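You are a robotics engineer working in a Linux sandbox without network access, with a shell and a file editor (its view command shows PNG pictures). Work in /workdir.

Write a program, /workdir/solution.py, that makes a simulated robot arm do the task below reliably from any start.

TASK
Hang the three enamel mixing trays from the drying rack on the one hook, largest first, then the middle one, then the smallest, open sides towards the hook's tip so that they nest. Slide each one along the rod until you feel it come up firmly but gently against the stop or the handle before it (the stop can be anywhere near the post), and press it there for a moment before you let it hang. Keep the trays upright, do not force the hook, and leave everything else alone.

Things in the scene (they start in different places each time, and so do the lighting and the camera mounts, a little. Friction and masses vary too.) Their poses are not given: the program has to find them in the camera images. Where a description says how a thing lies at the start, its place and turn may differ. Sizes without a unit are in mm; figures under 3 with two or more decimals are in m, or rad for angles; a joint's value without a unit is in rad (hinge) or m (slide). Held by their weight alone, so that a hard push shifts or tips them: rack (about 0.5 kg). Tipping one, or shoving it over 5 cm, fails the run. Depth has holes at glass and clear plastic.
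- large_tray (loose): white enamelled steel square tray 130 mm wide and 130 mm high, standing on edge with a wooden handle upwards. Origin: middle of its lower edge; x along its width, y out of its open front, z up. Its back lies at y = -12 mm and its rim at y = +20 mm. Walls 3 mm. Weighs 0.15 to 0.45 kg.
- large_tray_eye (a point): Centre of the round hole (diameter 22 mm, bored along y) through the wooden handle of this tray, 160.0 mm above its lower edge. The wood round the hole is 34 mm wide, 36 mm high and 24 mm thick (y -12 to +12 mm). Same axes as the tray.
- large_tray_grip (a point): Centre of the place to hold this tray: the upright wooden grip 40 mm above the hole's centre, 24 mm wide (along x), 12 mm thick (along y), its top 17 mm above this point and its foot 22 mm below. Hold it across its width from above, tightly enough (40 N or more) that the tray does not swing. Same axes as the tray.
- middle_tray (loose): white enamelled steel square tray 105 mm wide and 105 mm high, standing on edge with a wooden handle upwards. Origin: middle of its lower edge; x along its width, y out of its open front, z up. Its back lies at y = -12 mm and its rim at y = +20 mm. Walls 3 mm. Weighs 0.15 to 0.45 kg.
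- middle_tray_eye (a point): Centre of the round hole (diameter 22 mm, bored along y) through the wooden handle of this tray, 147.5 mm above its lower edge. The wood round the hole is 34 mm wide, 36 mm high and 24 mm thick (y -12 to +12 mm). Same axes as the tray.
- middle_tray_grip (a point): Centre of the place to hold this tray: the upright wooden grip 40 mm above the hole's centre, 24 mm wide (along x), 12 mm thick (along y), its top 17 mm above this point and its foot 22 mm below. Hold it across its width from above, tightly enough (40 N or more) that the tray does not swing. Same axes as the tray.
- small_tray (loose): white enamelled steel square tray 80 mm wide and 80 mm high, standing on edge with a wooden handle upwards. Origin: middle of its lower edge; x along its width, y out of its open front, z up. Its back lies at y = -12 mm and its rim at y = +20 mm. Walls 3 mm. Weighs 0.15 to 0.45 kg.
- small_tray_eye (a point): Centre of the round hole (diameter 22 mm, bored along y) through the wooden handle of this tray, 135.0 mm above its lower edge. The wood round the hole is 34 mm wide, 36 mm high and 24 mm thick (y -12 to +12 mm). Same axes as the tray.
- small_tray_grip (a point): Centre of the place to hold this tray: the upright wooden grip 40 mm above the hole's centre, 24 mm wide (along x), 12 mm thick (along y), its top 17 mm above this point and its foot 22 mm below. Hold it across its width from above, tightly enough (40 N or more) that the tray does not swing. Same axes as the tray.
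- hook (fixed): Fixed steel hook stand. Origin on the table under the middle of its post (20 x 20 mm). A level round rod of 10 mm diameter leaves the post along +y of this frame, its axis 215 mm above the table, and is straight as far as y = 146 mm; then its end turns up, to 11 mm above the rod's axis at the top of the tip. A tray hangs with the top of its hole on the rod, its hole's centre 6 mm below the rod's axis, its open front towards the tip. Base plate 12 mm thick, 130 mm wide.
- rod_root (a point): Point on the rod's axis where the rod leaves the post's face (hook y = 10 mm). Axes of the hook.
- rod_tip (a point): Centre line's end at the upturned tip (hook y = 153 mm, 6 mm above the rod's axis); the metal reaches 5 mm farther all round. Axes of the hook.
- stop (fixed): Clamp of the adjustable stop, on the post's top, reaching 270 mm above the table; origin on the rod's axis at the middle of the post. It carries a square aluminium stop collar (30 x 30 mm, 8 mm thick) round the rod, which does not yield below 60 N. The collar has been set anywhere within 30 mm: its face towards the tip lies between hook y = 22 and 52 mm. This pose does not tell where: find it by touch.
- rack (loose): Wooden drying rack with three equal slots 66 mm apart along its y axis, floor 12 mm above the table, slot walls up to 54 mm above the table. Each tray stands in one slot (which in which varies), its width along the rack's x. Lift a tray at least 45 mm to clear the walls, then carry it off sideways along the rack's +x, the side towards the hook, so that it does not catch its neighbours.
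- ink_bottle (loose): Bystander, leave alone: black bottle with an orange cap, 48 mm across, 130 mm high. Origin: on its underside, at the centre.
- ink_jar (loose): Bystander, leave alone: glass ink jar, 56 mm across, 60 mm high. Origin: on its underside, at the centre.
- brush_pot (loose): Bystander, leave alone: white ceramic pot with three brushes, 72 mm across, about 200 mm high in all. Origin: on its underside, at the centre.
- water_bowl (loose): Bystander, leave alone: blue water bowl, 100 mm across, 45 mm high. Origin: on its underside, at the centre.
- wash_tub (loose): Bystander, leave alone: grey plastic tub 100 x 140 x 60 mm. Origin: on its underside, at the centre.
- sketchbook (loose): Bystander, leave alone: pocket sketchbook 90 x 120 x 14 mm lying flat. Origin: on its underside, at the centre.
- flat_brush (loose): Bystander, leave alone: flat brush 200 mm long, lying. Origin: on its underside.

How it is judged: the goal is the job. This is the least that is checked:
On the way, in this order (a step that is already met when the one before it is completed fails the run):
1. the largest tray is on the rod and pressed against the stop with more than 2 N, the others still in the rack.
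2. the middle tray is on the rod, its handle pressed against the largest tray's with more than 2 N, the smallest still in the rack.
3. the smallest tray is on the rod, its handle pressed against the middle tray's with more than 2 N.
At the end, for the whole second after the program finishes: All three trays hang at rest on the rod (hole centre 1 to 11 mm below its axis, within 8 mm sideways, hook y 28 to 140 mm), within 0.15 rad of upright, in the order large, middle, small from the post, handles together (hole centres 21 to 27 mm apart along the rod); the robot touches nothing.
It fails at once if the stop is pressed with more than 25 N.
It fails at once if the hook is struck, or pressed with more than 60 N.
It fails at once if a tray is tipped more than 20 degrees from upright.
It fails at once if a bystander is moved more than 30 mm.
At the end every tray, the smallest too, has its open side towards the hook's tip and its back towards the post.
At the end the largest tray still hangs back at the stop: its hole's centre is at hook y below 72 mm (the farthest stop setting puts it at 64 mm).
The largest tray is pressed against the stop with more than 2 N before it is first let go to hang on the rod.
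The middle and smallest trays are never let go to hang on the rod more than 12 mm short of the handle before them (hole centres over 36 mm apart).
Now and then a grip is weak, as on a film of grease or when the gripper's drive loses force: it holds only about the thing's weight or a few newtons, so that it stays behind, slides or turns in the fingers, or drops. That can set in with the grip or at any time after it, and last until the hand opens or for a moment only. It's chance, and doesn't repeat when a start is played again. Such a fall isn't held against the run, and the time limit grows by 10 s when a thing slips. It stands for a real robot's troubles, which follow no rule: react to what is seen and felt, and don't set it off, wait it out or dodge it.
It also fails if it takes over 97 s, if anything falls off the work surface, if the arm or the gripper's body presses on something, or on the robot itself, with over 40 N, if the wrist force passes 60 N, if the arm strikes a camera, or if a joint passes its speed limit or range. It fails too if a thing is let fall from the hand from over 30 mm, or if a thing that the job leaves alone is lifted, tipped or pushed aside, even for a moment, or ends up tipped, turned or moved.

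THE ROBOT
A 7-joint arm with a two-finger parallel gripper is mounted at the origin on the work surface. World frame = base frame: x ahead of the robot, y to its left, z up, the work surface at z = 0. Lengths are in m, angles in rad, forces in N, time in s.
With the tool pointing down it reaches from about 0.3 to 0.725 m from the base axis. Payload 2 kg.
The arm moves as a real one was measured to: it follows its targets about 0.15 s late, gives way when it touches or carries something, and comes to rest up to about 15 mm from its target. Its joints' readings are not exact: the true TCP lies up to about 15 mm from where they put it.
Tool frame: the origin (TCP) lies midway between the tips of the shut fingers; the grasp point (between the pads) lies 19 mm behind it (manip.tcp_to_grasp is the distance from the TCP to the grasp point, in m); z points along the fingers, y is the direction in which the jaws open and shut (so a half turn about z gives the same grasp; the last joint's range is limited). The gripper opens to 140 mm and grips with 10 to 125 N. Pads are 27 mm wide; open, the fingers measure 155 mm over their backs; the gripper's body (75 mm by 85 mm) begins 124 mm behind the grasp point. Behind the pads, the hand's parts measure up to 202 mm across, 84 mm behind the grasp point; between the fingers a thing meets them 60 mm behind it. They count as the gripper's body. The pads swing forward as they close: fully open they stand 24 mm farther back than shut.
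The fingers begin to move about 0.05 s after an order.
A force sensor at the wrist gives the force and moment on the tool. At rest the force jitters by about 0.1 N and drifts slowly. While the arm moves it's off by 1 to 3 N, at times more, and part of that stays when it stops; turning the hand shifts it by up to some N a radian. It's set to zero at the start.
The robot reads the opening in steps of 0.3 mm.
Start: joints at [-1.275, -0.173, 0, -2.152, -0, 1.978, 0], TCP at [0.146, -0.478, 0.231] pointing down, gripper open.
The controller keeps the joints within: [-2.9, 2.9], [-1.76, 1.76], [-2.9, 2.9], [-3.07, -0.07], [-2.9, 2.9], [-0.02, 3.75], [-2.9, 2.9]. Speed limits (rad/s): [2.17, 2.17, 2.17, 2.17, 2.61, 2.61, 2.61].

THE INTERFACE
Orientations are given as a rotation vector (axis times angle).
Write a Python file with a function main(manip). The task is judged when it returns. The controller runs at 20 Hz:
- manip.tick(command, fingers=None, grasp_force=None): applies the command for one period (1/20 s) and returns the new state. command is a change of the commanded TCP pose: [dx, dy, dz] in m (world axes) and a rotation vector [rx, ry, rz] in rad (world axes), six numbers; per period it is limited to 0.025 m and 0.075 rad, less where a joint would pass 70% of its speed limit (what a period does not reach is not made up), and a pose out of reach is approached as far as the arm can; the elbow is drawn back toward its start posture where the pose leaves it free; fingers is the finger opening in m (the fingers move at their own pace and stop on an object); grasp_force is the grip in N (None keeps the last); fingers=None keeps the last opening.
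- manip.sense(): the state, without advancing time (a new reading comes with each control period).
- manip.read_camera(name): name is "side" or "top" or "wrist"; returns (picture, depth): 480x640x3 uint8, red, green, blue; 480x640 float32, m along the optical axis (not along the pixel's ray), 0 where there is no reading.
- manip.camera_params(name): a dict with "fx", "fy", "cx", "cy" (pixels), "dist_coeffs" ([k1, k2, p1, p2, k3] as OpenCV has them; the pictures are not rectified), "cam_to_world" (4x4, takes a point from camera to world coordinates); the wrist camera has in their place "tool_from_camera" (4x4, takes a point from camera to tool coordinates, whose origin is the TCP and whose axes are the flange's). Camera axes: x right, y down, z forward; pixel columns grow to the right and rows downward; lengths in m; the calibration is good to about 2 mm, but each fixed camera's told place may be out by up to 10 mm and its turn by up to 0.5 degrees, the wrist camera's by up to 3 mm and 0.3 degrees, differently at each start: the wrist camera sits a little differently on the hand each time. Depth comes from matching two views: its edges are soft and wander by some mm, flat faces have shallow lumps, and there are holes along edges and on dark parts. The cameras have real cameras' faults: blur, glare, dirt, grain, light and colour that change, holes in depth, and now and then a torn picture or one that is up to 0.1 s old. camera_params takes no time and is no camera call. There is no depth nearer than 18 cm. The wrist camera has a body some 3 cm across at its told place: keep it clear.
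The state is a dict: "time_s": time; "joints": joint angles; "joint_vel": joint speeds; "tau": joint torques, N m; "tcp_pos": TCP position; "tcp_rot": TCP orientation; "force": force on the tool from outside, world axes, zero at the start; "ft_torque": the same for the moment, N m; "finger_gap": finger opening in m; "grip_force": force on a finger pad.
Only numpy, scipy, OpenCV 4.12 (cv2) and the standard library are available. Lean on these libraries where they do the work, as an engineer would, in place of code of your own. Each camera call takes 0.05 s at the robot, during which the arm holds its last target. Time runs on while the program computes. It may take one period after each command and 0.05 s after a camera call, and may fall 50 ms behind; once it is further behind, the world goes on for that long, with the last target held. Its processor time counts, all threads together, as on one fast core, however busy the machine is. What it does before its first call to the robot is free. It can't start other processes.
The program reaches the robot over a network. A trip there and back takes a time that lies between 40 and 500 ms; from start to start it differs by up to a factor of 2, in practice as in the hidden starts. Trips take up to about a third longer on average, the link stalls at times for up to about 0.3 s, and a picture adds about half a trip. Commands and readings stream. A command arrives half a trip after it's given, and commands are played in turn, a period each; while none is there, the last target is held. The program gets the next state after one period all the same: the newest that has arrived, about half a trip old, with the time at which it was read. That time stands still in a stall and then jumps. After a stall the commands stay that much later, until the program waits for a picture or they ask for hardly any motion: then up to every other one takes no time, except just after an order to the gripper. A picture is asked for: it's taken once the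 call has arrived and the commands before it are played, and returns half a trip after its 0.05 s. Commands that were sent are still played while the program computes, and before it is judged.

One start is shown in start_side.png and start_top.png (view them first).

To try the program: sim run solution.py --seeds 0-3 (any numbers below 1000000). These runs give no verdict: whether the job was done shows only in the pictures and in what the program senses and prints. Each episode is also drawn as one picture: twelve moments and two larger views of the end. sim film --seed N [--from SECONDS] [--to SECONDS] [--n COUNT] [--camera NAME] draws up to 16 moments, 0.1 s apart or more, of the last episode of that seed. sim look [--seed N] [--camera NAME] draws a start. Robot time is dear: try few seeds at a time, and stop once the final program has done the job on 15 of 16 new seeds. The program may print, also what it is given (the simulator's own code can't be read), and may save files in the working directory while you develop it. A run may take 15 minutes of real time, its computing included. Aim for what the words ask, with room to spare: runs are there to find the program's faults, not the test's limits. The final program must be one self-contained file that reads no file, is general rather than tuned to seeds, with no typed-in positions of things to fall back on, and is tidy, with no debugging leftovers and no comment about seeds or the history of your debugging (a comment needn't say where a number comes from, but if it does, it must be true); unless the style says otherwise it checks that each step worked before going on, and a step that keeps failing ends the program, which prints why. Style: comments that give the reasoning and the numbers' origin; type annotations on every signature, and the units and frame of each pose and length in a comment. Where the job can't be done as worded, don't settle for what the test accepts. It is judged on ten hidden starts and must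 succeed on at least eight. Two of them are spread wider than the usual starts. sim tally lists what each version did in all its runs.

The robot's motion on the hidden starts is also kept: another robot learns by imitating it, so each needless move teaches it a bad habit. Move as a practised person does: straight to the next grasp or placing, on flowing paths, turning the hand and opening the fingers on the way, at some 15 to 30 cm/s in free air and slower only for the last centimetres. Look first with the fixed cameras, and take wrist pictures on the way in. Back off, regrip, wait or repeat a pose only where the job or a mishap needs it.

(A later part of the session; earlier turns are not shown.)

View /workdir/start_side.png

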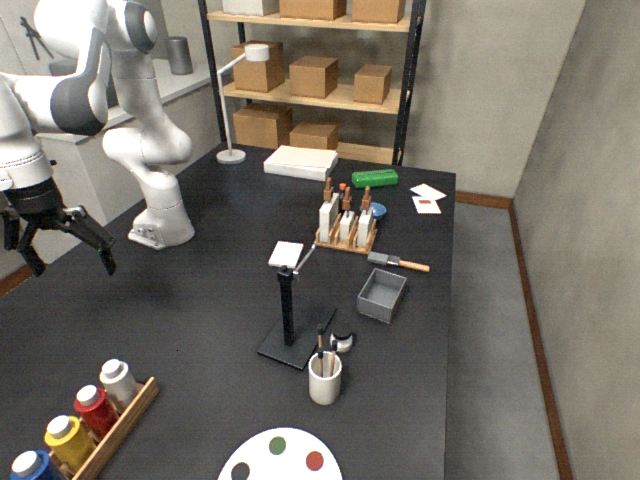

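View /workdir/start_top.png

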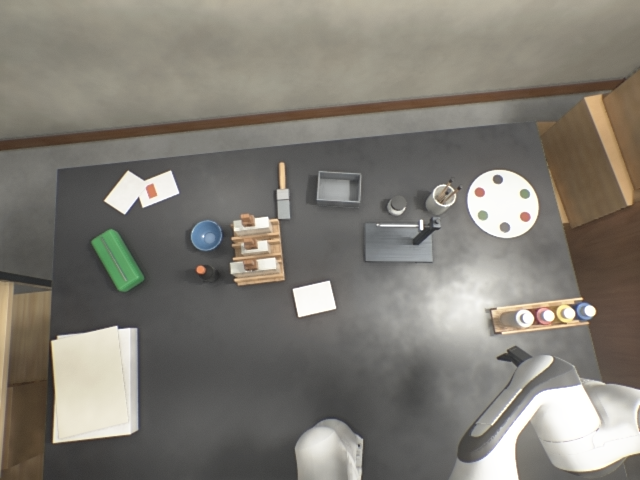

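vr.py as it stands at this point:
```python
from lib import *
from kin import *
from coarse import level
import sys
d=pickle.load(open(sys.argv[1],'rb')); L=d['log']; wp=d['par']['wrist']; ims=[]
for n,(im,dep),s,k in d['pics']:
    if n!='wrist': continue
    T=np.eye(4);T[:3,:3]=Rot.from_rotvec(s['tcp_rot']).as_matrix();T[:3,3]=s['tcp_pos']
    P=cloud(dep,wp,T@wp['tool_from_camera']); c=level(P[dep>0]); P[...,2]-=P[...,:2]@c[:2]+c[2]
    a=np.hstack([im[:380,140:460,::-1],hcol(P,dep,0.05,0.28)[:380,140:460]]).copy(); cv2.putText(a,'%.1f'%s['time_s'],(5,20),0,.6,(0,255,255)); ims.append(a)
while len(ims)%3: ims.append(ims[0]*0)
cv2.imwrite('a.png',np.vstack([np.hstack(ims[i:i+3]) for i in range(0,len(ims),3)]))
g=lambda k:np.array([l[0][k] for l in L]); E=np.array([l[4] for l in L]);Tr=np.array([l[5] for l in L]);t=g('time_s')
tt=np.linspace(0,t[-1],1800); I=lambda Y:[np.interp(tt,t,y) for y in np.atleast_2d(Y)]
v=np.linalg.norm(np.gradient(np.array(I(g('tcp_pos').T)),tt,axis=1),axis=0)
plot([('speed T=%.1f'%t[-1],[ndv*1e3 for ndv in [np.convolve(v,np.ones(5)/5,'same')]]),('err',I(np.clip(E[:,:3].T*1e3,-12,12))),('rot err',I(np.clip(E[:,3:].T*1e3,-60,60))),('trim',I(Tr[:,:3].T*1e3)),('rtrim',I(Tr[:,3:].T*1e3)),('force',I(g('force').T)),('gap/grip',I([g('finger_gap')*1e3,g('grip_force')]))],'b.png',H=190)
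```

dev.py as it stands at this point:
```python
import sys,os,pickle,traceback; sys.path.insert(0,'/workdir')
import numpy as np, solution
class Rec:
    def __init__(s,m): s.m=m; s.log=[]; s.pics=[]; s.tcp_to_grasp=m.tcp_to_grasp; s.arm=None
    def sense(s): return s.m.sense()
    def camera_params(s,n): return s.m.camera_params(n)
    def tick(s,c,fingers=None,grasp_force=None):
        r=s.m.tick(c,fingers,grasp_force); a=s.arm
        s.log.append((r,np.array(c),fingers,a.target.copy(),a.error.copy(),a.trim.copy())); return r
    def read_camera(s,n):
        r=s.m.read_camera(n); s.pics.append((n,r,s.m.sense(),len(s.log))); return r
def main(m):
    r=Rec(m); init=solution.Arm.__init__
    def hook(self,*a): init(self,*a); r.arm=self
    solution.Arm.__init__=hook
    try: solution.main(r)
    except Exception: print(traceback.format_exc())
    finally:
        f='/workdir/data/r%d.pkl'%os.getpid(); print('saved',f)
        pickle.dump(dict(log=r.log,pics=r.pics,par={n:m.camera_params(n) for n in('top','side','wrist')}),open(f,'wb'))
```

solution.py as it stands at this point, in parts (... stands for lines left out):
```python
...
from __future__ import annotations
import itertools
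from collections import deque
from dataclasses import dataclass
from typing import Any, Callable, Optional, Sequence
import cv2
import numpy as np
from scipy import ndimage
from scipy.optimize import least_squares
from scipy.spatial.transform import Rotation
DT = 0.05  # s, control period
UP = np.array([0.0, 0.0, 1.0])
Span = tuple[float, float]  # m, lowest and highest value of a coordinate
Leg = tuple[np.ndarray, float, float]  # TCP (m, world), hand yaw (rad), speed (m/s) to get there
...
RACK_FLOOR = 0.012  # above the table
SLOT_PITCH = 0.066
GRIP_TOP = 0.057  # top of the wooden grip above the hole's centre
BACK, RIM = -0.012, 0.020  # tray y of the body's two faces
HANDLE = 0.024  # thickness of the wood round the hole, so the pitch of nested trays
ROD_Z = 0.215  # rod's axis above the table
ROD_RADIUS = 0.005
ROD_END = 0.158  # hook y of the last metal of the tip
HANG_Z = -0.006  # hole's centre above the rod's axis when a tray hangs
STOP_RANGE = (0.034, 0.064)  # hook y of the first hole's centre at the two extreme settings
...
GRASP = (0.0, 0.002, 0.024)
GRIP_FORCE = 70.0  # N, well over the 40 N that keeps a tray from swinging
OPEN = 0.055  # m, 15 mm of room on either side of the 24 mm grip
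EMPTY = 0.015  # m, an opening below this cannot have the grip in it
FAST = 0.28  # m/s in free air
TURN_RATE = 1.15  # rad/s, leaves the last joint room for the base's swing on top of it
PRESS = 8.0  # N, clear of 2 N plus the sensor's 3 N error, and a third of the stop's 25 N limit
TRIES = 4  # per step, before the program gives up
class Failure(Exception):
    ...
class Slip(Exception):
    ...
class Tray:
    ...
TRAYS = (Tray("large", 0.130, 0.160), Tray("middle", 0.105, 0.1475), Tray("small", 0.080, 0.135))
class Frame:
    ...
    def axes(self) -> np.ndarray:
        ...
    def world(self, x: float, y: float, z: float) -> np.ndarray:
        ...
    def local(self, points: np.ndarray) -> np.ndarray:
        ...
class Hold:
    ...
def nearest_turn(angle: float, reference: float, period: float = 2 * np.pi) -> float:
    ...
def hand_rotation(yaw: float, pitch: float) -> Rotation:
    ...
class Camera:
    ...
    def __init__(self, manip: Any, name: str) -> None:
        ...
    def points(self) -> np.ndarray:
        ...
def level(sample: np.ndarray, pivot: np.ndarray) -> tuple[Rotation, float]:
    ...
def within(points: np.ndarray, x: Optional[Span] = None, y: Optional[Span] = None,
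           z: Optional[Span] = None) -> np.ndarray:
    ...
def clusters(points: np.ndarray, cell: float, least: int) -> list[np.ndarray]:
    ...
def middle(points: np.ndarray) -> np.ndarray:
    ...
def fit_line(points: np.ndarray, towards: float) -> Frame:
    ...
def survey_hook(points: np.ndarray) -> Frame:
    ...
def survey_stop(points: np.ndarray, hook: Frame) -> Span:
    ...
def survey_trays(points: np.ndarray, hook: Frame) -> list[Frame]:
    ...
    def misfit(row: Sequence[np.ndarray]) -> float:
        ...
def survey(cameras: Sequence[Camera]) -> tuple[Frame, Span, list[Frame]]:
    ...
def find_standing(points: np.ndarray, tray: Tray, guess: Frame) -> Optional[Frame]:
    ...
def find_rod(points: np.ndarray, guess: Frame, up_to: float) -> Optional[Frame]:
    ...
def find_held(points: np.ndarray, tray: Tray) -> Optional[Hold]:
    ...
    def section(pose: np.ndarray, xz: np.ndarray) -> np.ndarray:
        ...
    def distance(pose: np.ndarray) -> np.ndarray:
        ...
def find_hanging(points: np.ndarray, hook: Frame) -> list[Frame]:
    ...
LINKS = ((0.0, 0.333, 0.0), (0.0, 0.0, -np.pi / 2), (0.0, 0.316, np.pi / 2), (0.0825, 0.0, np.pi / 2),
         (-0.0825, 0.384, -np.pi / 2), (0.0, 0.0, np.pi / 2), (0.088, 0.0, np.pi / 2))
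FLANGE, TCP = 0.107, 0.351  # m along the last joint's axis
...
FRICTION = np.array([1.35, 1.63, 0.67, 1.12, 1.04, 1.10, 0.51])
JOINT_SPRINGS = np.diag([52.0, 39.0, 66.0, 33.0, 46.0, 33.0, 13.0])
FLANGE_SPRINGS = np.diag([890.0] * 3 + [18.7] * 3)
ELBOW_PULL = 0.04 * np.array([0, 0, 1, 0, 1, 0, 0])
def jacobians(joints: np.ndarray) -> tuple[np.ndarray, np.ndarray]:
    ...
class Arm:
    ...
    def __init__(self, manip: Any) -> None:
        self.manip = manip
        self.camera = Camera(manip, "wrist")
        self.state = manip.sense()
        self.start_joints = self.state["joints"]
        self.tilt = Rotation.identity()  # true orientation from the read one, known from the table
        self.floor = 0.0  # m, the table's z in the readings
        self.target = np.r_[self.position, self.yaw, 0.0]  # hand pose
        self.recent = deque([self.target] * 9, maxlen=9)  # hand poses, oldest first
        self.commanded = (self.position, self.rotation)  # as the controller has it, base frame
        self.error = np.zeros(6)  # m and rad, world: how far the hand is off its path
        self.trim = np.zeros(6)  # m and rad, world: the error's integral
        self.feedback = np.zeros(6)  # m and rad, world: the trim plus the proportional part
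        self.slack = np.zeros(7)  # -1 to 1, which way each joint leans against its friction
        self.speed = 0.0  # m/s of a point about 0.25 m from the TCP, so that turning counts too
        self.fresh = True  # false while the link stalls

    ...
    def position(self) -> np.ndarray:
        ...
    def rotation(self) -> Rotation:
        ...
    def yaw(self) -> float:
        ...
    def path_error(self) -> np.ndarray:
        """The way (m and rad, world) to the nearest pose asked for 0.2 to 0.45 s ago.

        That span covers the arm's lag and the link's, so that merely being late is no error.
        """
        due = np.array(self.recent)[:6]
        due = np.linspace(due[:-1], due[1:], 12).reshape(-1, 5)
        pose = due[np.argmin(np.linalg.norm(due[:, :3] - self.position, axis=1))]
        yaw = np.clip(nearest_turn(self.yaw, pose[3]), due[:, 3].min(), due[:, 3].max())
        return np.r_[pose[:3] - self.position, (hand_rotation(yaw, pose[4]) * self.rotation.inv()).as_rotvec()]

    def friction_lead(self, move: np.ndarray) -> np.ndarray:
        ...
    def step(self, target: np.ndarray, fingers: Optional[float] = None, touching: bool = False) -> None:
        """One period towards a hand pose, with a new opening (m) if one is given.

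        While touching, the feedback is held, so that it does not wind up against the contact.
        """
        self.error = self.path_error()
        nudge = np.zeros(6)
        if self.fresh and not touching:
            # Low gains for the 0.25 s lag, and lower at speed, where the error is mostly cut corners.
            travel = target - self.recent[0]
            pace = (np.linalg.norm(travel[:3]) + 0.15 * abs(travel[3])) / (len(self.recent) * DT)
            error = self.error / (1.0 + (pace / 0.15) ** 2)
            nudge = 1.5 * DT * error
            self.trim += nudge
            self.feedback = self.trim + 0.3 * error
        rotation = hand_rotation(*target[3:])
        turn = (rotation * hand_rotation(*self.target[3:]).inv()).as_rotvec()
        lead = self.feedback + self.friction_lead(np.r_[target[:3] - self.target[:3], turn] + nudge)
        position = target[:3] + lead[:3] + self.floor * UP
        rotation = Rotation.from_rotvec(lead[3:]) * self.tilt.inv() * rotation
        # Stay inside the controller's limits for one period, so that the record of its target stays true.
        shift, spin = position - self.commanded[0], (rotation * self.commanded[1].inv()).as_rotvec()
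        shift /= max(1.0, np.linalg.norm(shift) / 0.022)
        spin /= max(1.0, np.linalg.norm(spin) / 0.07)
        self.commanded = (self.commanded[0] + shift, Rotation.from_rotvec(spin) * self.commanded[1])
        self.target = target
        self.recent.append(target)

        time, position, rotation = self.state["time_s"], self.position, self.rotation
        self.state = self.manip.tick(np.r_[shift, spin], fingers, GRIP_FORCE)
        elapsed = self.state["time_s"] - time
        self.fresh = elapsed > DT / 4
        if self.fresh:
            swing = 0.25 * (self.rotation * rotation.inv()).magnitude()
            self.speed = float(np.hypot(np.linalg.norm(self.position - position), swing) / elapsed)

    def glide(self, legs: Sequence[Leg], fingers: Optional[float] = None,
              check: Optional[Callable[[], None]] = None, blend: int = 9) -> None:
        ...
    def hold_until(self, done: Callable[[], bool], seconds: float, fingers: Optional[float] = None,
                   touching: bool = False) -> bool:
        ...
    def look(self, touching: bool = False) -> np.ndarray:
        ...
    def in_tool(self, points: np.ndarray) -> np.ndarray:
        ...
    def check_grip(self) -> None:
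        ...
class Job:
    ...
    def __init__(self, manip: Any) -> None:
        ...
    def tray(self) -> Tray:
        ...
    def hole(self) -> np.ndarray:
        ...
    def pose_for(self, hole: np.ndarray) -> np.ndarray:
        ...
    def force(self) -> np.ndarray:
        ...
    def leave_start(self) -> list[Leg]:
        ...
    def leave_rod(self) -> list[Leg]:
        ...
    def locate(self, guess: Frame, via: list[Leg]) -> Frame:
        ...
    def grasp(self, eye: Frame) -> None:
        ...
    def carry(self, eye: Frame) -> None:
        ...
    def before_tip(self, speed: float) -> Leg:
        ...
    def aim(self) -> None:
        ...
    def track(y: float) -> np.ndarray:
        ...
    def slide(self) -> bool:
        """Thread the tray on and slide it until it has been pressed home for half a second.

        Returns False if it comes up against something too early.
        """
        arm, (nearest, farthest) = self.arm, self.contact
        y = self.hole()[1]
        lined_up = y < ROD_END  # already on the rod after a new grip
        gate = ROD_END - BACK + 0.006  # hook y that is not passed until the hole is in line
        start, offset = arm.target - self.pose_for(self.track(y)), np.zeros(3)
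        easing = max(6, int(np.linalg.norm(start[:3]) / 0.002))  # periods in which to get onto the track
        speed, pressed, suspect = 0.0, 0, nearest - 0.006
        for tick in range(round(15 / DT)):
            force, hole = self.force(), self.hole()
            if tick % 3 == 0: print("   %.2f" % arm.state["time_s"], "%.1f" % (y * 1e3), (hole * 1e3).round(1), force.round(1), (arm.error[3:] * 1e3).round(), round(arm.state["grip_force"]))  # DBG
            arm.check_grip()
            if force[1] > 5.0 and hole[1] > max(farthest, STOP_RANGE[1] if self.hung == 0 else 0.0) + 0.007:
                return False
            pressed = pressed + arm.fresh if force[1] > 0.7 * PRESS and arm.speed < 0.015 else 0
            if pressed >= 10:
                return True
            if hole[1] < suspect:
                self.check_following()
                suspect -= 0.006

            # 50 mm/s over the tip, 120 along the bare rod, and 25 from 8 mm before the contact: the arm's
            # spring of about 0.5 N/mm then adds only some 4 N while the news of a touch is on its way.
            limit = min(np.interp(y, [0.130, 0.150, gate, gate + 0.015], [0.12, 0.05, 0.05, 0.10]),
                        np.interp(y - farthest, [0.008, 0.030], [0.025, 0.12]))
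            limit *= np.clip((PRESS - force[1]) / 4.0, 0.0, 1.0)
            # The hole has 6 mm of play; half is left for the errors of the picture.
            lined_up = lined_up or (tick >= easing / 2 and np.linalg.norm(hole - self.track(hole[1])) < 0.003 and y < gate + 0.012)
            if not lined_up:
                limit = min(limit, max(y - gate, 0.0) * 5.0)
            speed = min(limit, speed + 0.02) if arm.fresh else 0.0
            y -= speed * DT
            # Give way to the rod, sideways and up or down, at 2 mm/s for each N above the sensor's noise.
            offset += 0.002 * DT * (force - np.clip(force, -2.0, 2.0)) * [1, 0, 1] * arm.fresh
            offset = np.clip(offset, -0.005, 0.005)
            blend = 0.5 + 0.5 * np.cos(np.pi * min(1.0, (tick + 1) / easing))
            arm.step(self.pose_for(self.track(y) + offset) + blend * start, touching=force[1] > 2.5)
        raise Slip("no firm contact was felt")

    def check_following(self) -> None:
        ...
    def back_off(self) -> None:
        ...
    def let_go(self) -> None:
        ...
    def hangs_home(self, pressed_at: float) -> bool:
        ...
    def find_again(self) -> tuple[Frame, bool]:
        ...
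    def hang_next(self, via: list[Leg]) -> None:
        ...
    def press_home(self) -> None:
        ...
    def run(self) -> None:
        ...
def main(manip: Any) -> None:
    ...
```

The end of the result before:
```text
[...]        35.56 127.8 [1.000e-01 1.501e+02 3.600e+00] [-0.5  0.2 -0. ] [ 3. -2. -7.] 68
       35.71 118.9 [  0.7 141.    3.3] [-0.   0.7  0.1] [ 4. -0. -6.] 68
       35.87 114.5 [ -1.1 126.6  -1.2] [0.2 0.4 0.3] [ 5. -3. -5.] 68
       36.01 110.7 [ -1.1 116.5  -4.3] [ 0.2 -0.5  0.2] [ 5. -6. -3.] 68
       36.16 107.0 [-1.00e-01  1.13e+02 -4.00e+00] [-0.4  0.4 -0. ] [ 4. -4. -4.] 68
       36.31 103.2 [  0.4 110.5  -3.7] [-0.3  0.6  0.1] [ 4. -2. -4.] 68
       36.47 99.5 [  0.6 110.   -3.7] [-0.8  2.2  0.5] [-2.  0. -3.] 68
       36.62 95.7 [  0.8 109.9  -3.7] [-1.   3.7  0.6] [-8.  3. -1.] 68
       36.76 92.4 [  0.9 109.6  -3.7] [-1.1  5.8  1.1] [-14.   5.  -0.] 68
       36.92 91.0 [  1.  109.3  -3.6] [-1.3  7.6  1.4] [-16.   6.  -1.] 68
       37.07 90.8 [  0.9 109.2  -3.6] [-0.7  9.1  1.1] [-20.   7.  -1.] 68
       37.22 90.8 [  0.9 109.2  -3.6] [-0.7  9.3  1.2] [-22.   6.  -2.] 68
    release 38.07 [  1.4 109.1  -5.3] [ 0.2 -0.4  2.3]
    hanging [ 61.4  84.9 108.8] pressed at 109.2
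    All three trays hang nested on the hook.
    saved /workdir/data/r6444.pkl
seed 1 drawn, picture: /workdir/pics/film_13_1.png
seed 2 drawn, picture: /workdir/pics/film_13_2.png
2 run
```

```bash
cd /workdir; python3 vr.py data/r6444.pkl
```

View /workdir/b.png

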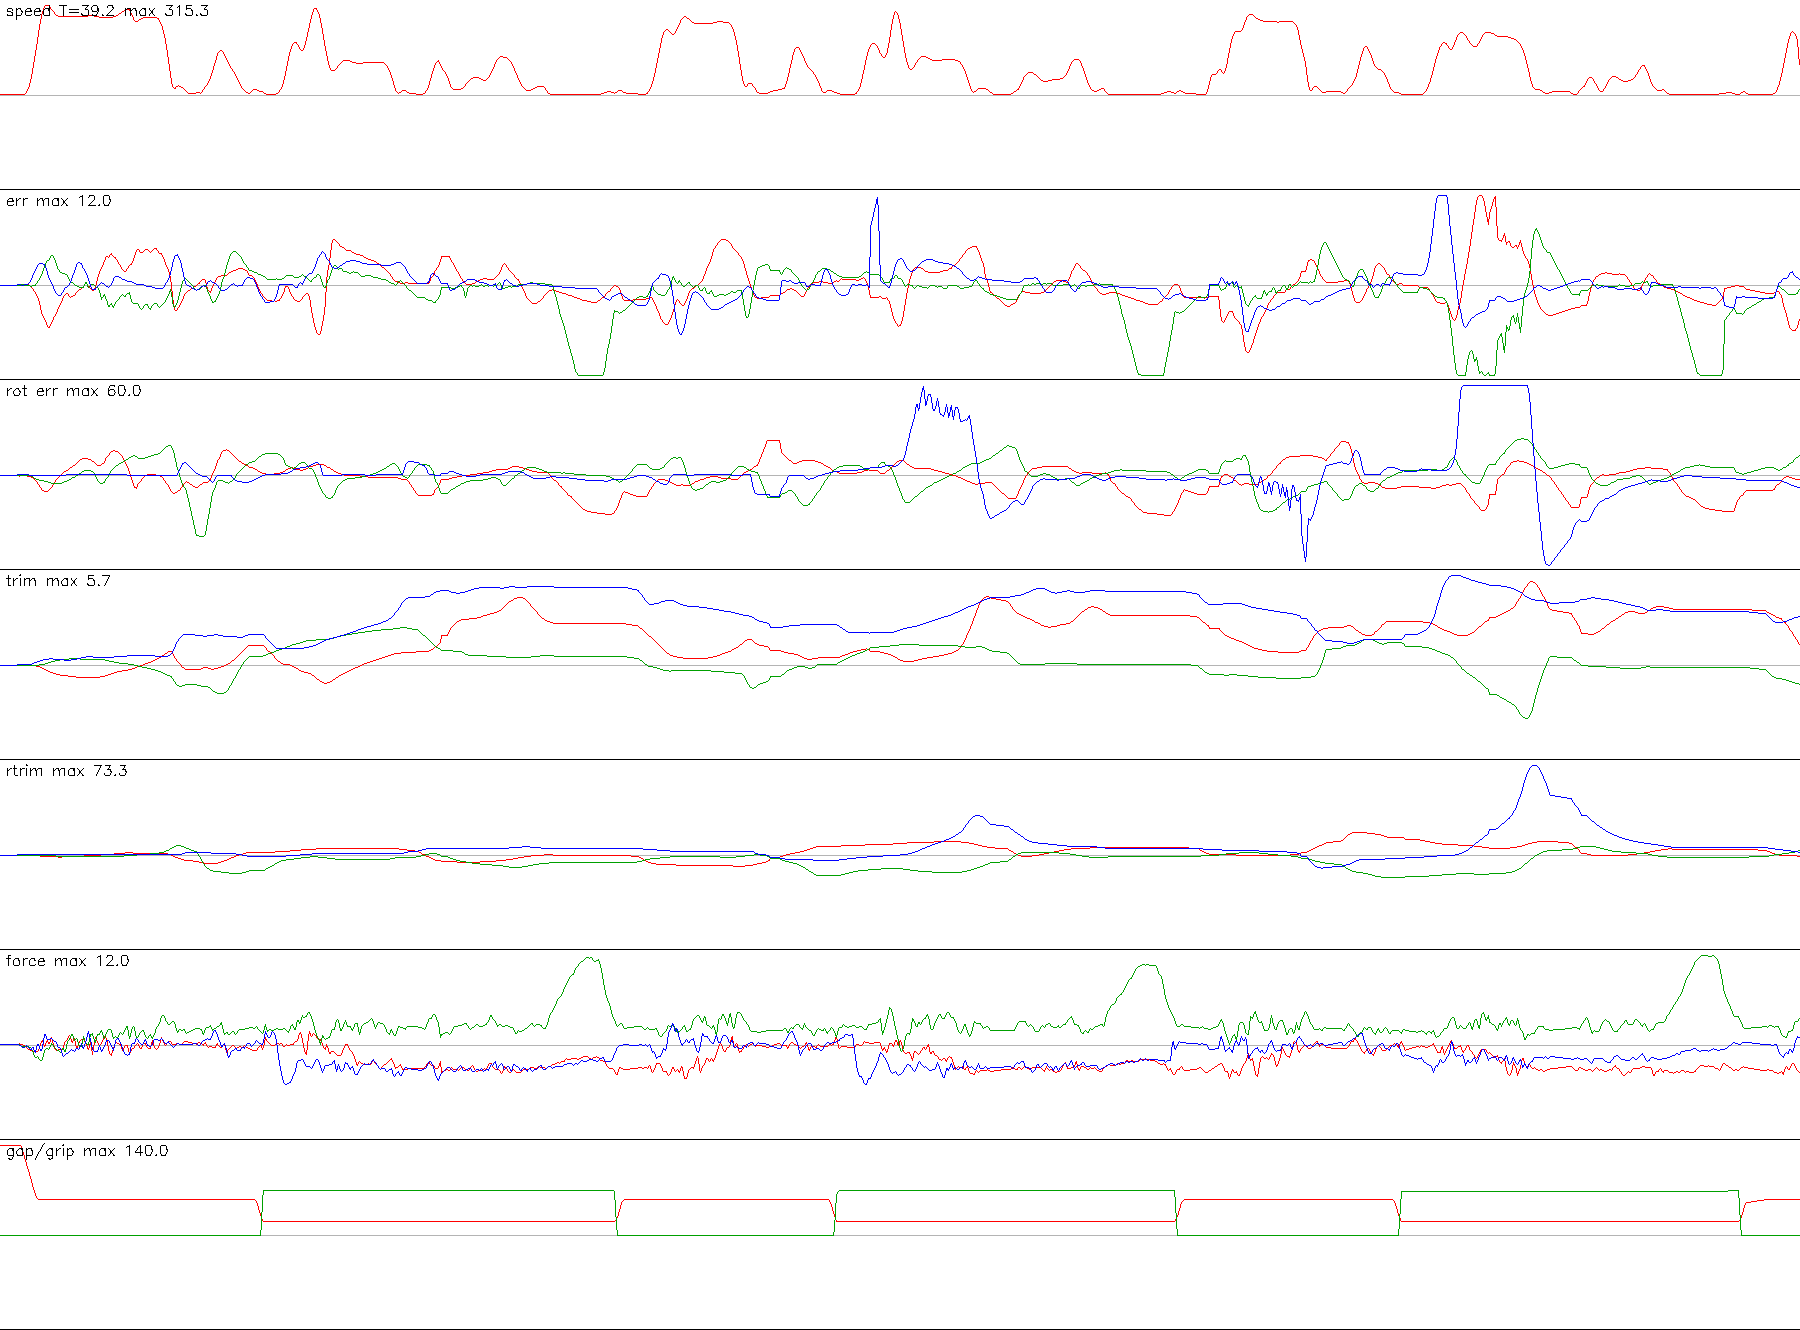

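```bash
cd /workdir; python3 - <<'E'
s=open('solution.py').read()
s=s.replace("deque([self.target] * 9, maxlen=9)","deque([self.target] * 15, maxlen=15)")
s=s.replace('''asked for 0.2 to 0.45 s ago.

        That span covers the arm's lag and the link's, so that merely being late is no error.''','''asked for 0.2 to 0.75 s ago.

        That span covers the arm's lag, the link's and a stall, so that merely being late is no error.''')
s=s.replace("due = np.array(self.recent)[:6]","due = np.array(self.recent)[:-3]")
s=s.replace('''travel = target - self.recent[0]
            pace = (np.linalg.norm(travel[:3]) + 0.15 * abs(travel[3])) / (len(self.recent) * DT)''','''travel = target - self.recent[-10]
            pace = (np.linalg.norm(travel[:3]) + 0.15 * abs(travel[3])) / (10 * DT)''')
s=s.replace('''lined_up = lined_up or (tick >= easing / 2 and np.linalg.norm(hole - self.track(hole[1])) < 0.003 and y < gate + 0.012)''','''lined_up |= hole[1] < gate + 0.015 and np.linalg.norm(hole - self.track(hole[1])) < 0.003''')
open('solution.py','w').write(s)
E
sim run dev.py --seeds 3-8 > out.txt; grep -vE "^       [0-9]" out.txt | grep -vE "rect|rod n"
```

```text
seed 3: ran (38.23 s, 0.05 s of it while the program computed)
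  peaks (forces smoothed over 0.04 s; joint_speed as a share of its limit): {'wrist_N': 8.89, 'joint_speed': 0.59}
  printed:
    stop (0.043795112590011724, 0.05379511259001172)
    grasp 5.74 0.021054 68.29309173423098 [-1.7 -0.  22.3]
    held [ 0.  24.5 -5.9] side -0.4 w 127.2 in 0.96
    hook shift 8.88 [-9.000e-01  1.472e+02  1.000e-01] -0.0212
    release 13.43 [ 0.1 51.5 -4.7] [0.6 0.5 4.3]
    hanging [50.9] pressed at 50.2
    grasp 18.32 0.021373 68.24894785881042 [-1.1 -0.  24.1]
    held [-1.2 22.5 -1. ] side 0.4 w 103.2 in 0.93
    hook shift 21.19 [6.000e-01 1.574e+02 1.000e-01] -0.0062
    release 25.19 [ 0.2 75.6 -5. ] [-0.  -0.1  2.3]
    hanging [51.1 75.8] pressed at 74.7
    grasp 29.48 0.021054 68.61212303861976 [-0.4 -0.  24.5]
    held [ -0.9  24.8 -11. ] side 0.6 w 78.3 in 0.89
    hook shift 32.28 [ 1.000e-01  1.575e+02 -1.000e-01] 0.0
    release 35.88 [ -0.5 100.7  -5.8] [0.2 0.4 2.2]
    hanging [ 52.2  75.9 100. ] pressed at 99.7
    All three trays hang nested on the hook.
    saved /workdir/data/r9270.pkl
seed 4: ran (39.69 s, 0.12 s of it while the program computed)
  peaks (forces smoothed over 0.04 s; joint_speed as a share of its limit): {'wrist_N': 9.36, 'joint_speed': 0.63}
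  printed:
    stop (0.035248864031299544, 0.04524886403129954)
    grasp 5.98 0.021692 68.36835119873285 [-1.6 -0.  24.6]
    held [ 0.2 22.2 -4.4] side -0.5 w 127.8 in 0.94
    hook shift 9.13 [  0.2 149.1   0.3] -0.0071
    release 13.78 [ 2.3 41.5 -4.5] [-0.2  0.3  3.6]
    hanging [39.5] pressed at 40.3
    grasp 18.13 0.021373 68.28085867222399 [-0.6 -0.  24. ]
    held [ 0.2 24.  -6.3] side -0.3 w 103.4 in 0.92
    hook shift 21.23 [ -0.4 158.1  -0. ] -0.0018
    release 25.22 [ 2.4 65.  -5.6] [0.2 0.5 3.2]
    hanging [39.7 63.3] pressed at 64.2
    grasp 29.69 0.021692 68.21489232592285 [-1.6 -0.  22.6]
    held [-0.4 22.6 -4.3] side 0.1 w 78.4 in 0.90
    hook shift 32.54 [  0.3 158.7   0. ] 0.0008
    release 37.04 [ 3.  89.5 -6.3] [0.6 0.7 1.6]
    hanging [40.1 63.9 88.7] pressed at 87.8
    All three trays hang nested on the hook.
    saved /workdir/data/r9271.pkl
seed 5: ran (39.98 s, 0.05 s of it while the program computed)
  peaks (forces smoothed over 0.04 s; joint_speed as a share of its limit): {'wrist_N': 8.51, 'joint_speed': 0.63}
  printed:
    stop (0.05270363906606101, 0.06270363906606101)
    grasp 5.63 0.021373 68.27748144802172 [-0.2 -0.  22.7]
    held [-1.5 24.9 -9.4] side -1.2 w 127.0 in 0.96
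    hook shift 9.01 [ -1.2 148.1   0. ] -0.0267
    release 13.51 [ 3.  58.1 -5. ] [ 0.2 -0.3  3.9]
    hanging [58.1] pressed at 58.6
    grasp 18.21 0.021373 68.21848606690764 [-1.3 -0.  24.6]
    held [-0.  24.  -7.4] side -0.6 w 102.9 in 0.93
    hook shift 21.52 [  0.3 159.6  -0. ] 0.0004
    release 25.48 [ 2.6 81.5 -5.6] [0.1 0.2 2.4]
    hanging [56.7 80.3] pressed at 81.3
    grasp 30.21 0.021373 68.57798063429072 [-0.6 -0.  23.9]
    held [-2.1 25.2 -3.3] side -0.6 w 77.9 in 0.90
    hook shift 33.34 [ -0.8 156.7  -0. ] 0.0
    release 37.43 [  7.4 108.3  -5.1] [-0.3 -0.4  2.8]
    hanging [ 58.8  82.8 107. ] pressed at 106.1
    All three trays hang nested on the hook.
    saved /workdir/data/r9274.pkl
seed 6: ran (41.51 s, 0.12 s of it while the program computed)
  peaks (forces smoothed over 0.04 s; joint_speed as a share of its limit): {'wrist_N': 9.39, 'joint_speed': 0.61}
  printed:
    stop (0.052936032195847395, 0.0629360321958474)
    grasp 6.45 0.021054 68.45894452377252 [-1.6 -0.  24.5]
    held [ 0.9 23.6  1.4] side -1.4 w 127.1 in 0.95
    hook shift 9.74 [ -6.8 156.   -0.2] 0.0055
    release 14.84 [ 1.3 56.4 -4.6] [0.  0.2 2.5]
    hanging [56.8] pressed at 56.4
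    grasp 19.62 0.021054 68.29639735165983 [-1.8 -0.  24.9]
    held [-0.1 23.  -3.9] side -1.3 w 103.0 in 0.94
    hook shift 23.09 [ -0.9 156.5   0. ] 0.0042
    release 27.00 [ 1.7 82.4 -5.6] [0.4 0.3 2.1]
    hanging [58.3 82.7] pressed at 82.2
    grasp 31.73 0.021054 68.81060237064958 [-1.3 -0.  25.2]
    held [-1.1 25.8 -2.3] side -0.6 w 78.6 in 0.89
    hook shift 34.96 [ -1.2 157.7  -0. ] 0.0
    release 39.02 [ 1.000e-01  1.073e+02 -6.700e+00] [-0.   0.2  1.9]
    hanging [ 58.9  82.6 106.9] pressed at 106.0
    All three trays hang nested on the hook.
    saved /workdir/data/r9275.pkl
seed 7: ran (38.48 s, 0.06 s of it while the program computed)
  peaks (forces smoothed over 0.04 s; joint_speed as a share of its limit): {'wrist_N': 10.79, 'joint_speed': 0.59}
  printed:
    stop (0.05579933034263863, 0.064)
    grasp 6.01 0.021373 68.30380227067508 [-1.8 -0.  25.2]
    held [ 0.9 22.4 -6.3] side 0.1 w 126.3 in 0.95
    hook shift 8.97 [ -1.1 156.1  -0.5] -0.0558
    release 14.18 [ 0.6 60.4 -4.5] [-0.4 -0.2  4.5]
    hanging [58.2] pressed at 58.3
    grasp 18.76 0.021054 68.25347583275288 [-0.8 -0.  24.1]
    held [ 0.4 24.4 -8.9] side 0.7 w 102.8 in 0.92
    hook shift 21.68 [ -0.2 156.    0. ] 0.0004
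    release 25.38 [-1.  85.2 -6. ] [0.1 0.1 2.5]
    hanging [60.7 84.2] pressed at 84.7
    grasp 29.77 0.021054 69.00918943807483 [-0.9 -0.  23.7]
    held [-2.1 25.3 -7.9] side 0.8 w 77.2 in 0.92
    hook shift 32.54 [-0.000e+00  1.588e+02 -1.000e-01] 0.0
    release 36.14 [ -1.1 107.7  -5.5] [ 0.3 -0.4  2.7]
    hanging [ 60.7  84.4 108.6] pressed at 107.6
    All three trays hang nested on the hook.
    saved /workdir/data/r11799.pkl
seed 8: ran (41.35 s, 0.05 s of it while the program computed)
  peaks (forces smoothed over 0.04 s; joint_speed as a share of its limit): {'wrist_N': 10.78, 'joint_speed': 0.61}
  printed:
    stop (0.034, 0.040930247852124256)
    grasp 5.70 0.021373 68.27254682779312 [-0.4 -0.  22.7]
    held [-0.2 22.7 -0.9] side 0.1 w 126.6 in 0.94
    hook shift 9.25 [ -8.5 149.5  -0.4] 0.015
    release 14.45 [ 2.4 38.6 -5. ] [ 0.7 -0.6  3.6]
    hanging [39.7] pressed at 39.9
    grasp 19.62 0.021373 68.4251166600734 [-1.6 -0.  22.3]
    held [-0.9 22.1  1.8] side 0.1 w 102.6 in 0.91
    hook shift 22.86 [2.000e-01 1.579e+02 1.000e-01] 0.0042
    release 27.16 [ 2.2 62.8 -5.5] [0.1 0.4 2.6]
    hanging [40.5 64.2] pressed at 64.2
    grasp 31.90 0.021373 68.25509754940867 [-0.4 -0.  24.1]
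    held [-0.3 23.9 -6.4] side 1.3 w 78.0 in 0.87
    hook shift 34.96 [-8.00e-01  1.59e+02 -1.00e-01] -0.0007
    release 38.86 [ 2.  88.3 -6.4] [0.2 0.2 1.6]
    hanging [39.3 63.1 87.2] pressed at 87.8
    All three trays hang nested on the hook.
    saved /workdir/data/r12018.pkl
seed 3 drawn, picture: /workdir/pics/film_19_3.png
seed 4 drawn, picture: /workdir/pics/film_19_4.png
seed 5 drawn, picture: /workdir/pics/film_19_5.png
seed 6 drawn, picture: /workdir/pics/film_19_6.png
seed 7 drawn, picture: /workdir/pics/film_19_7.png
seed 8 drawn, picture: /workdir/pics/film_19_8.png
6 run
```

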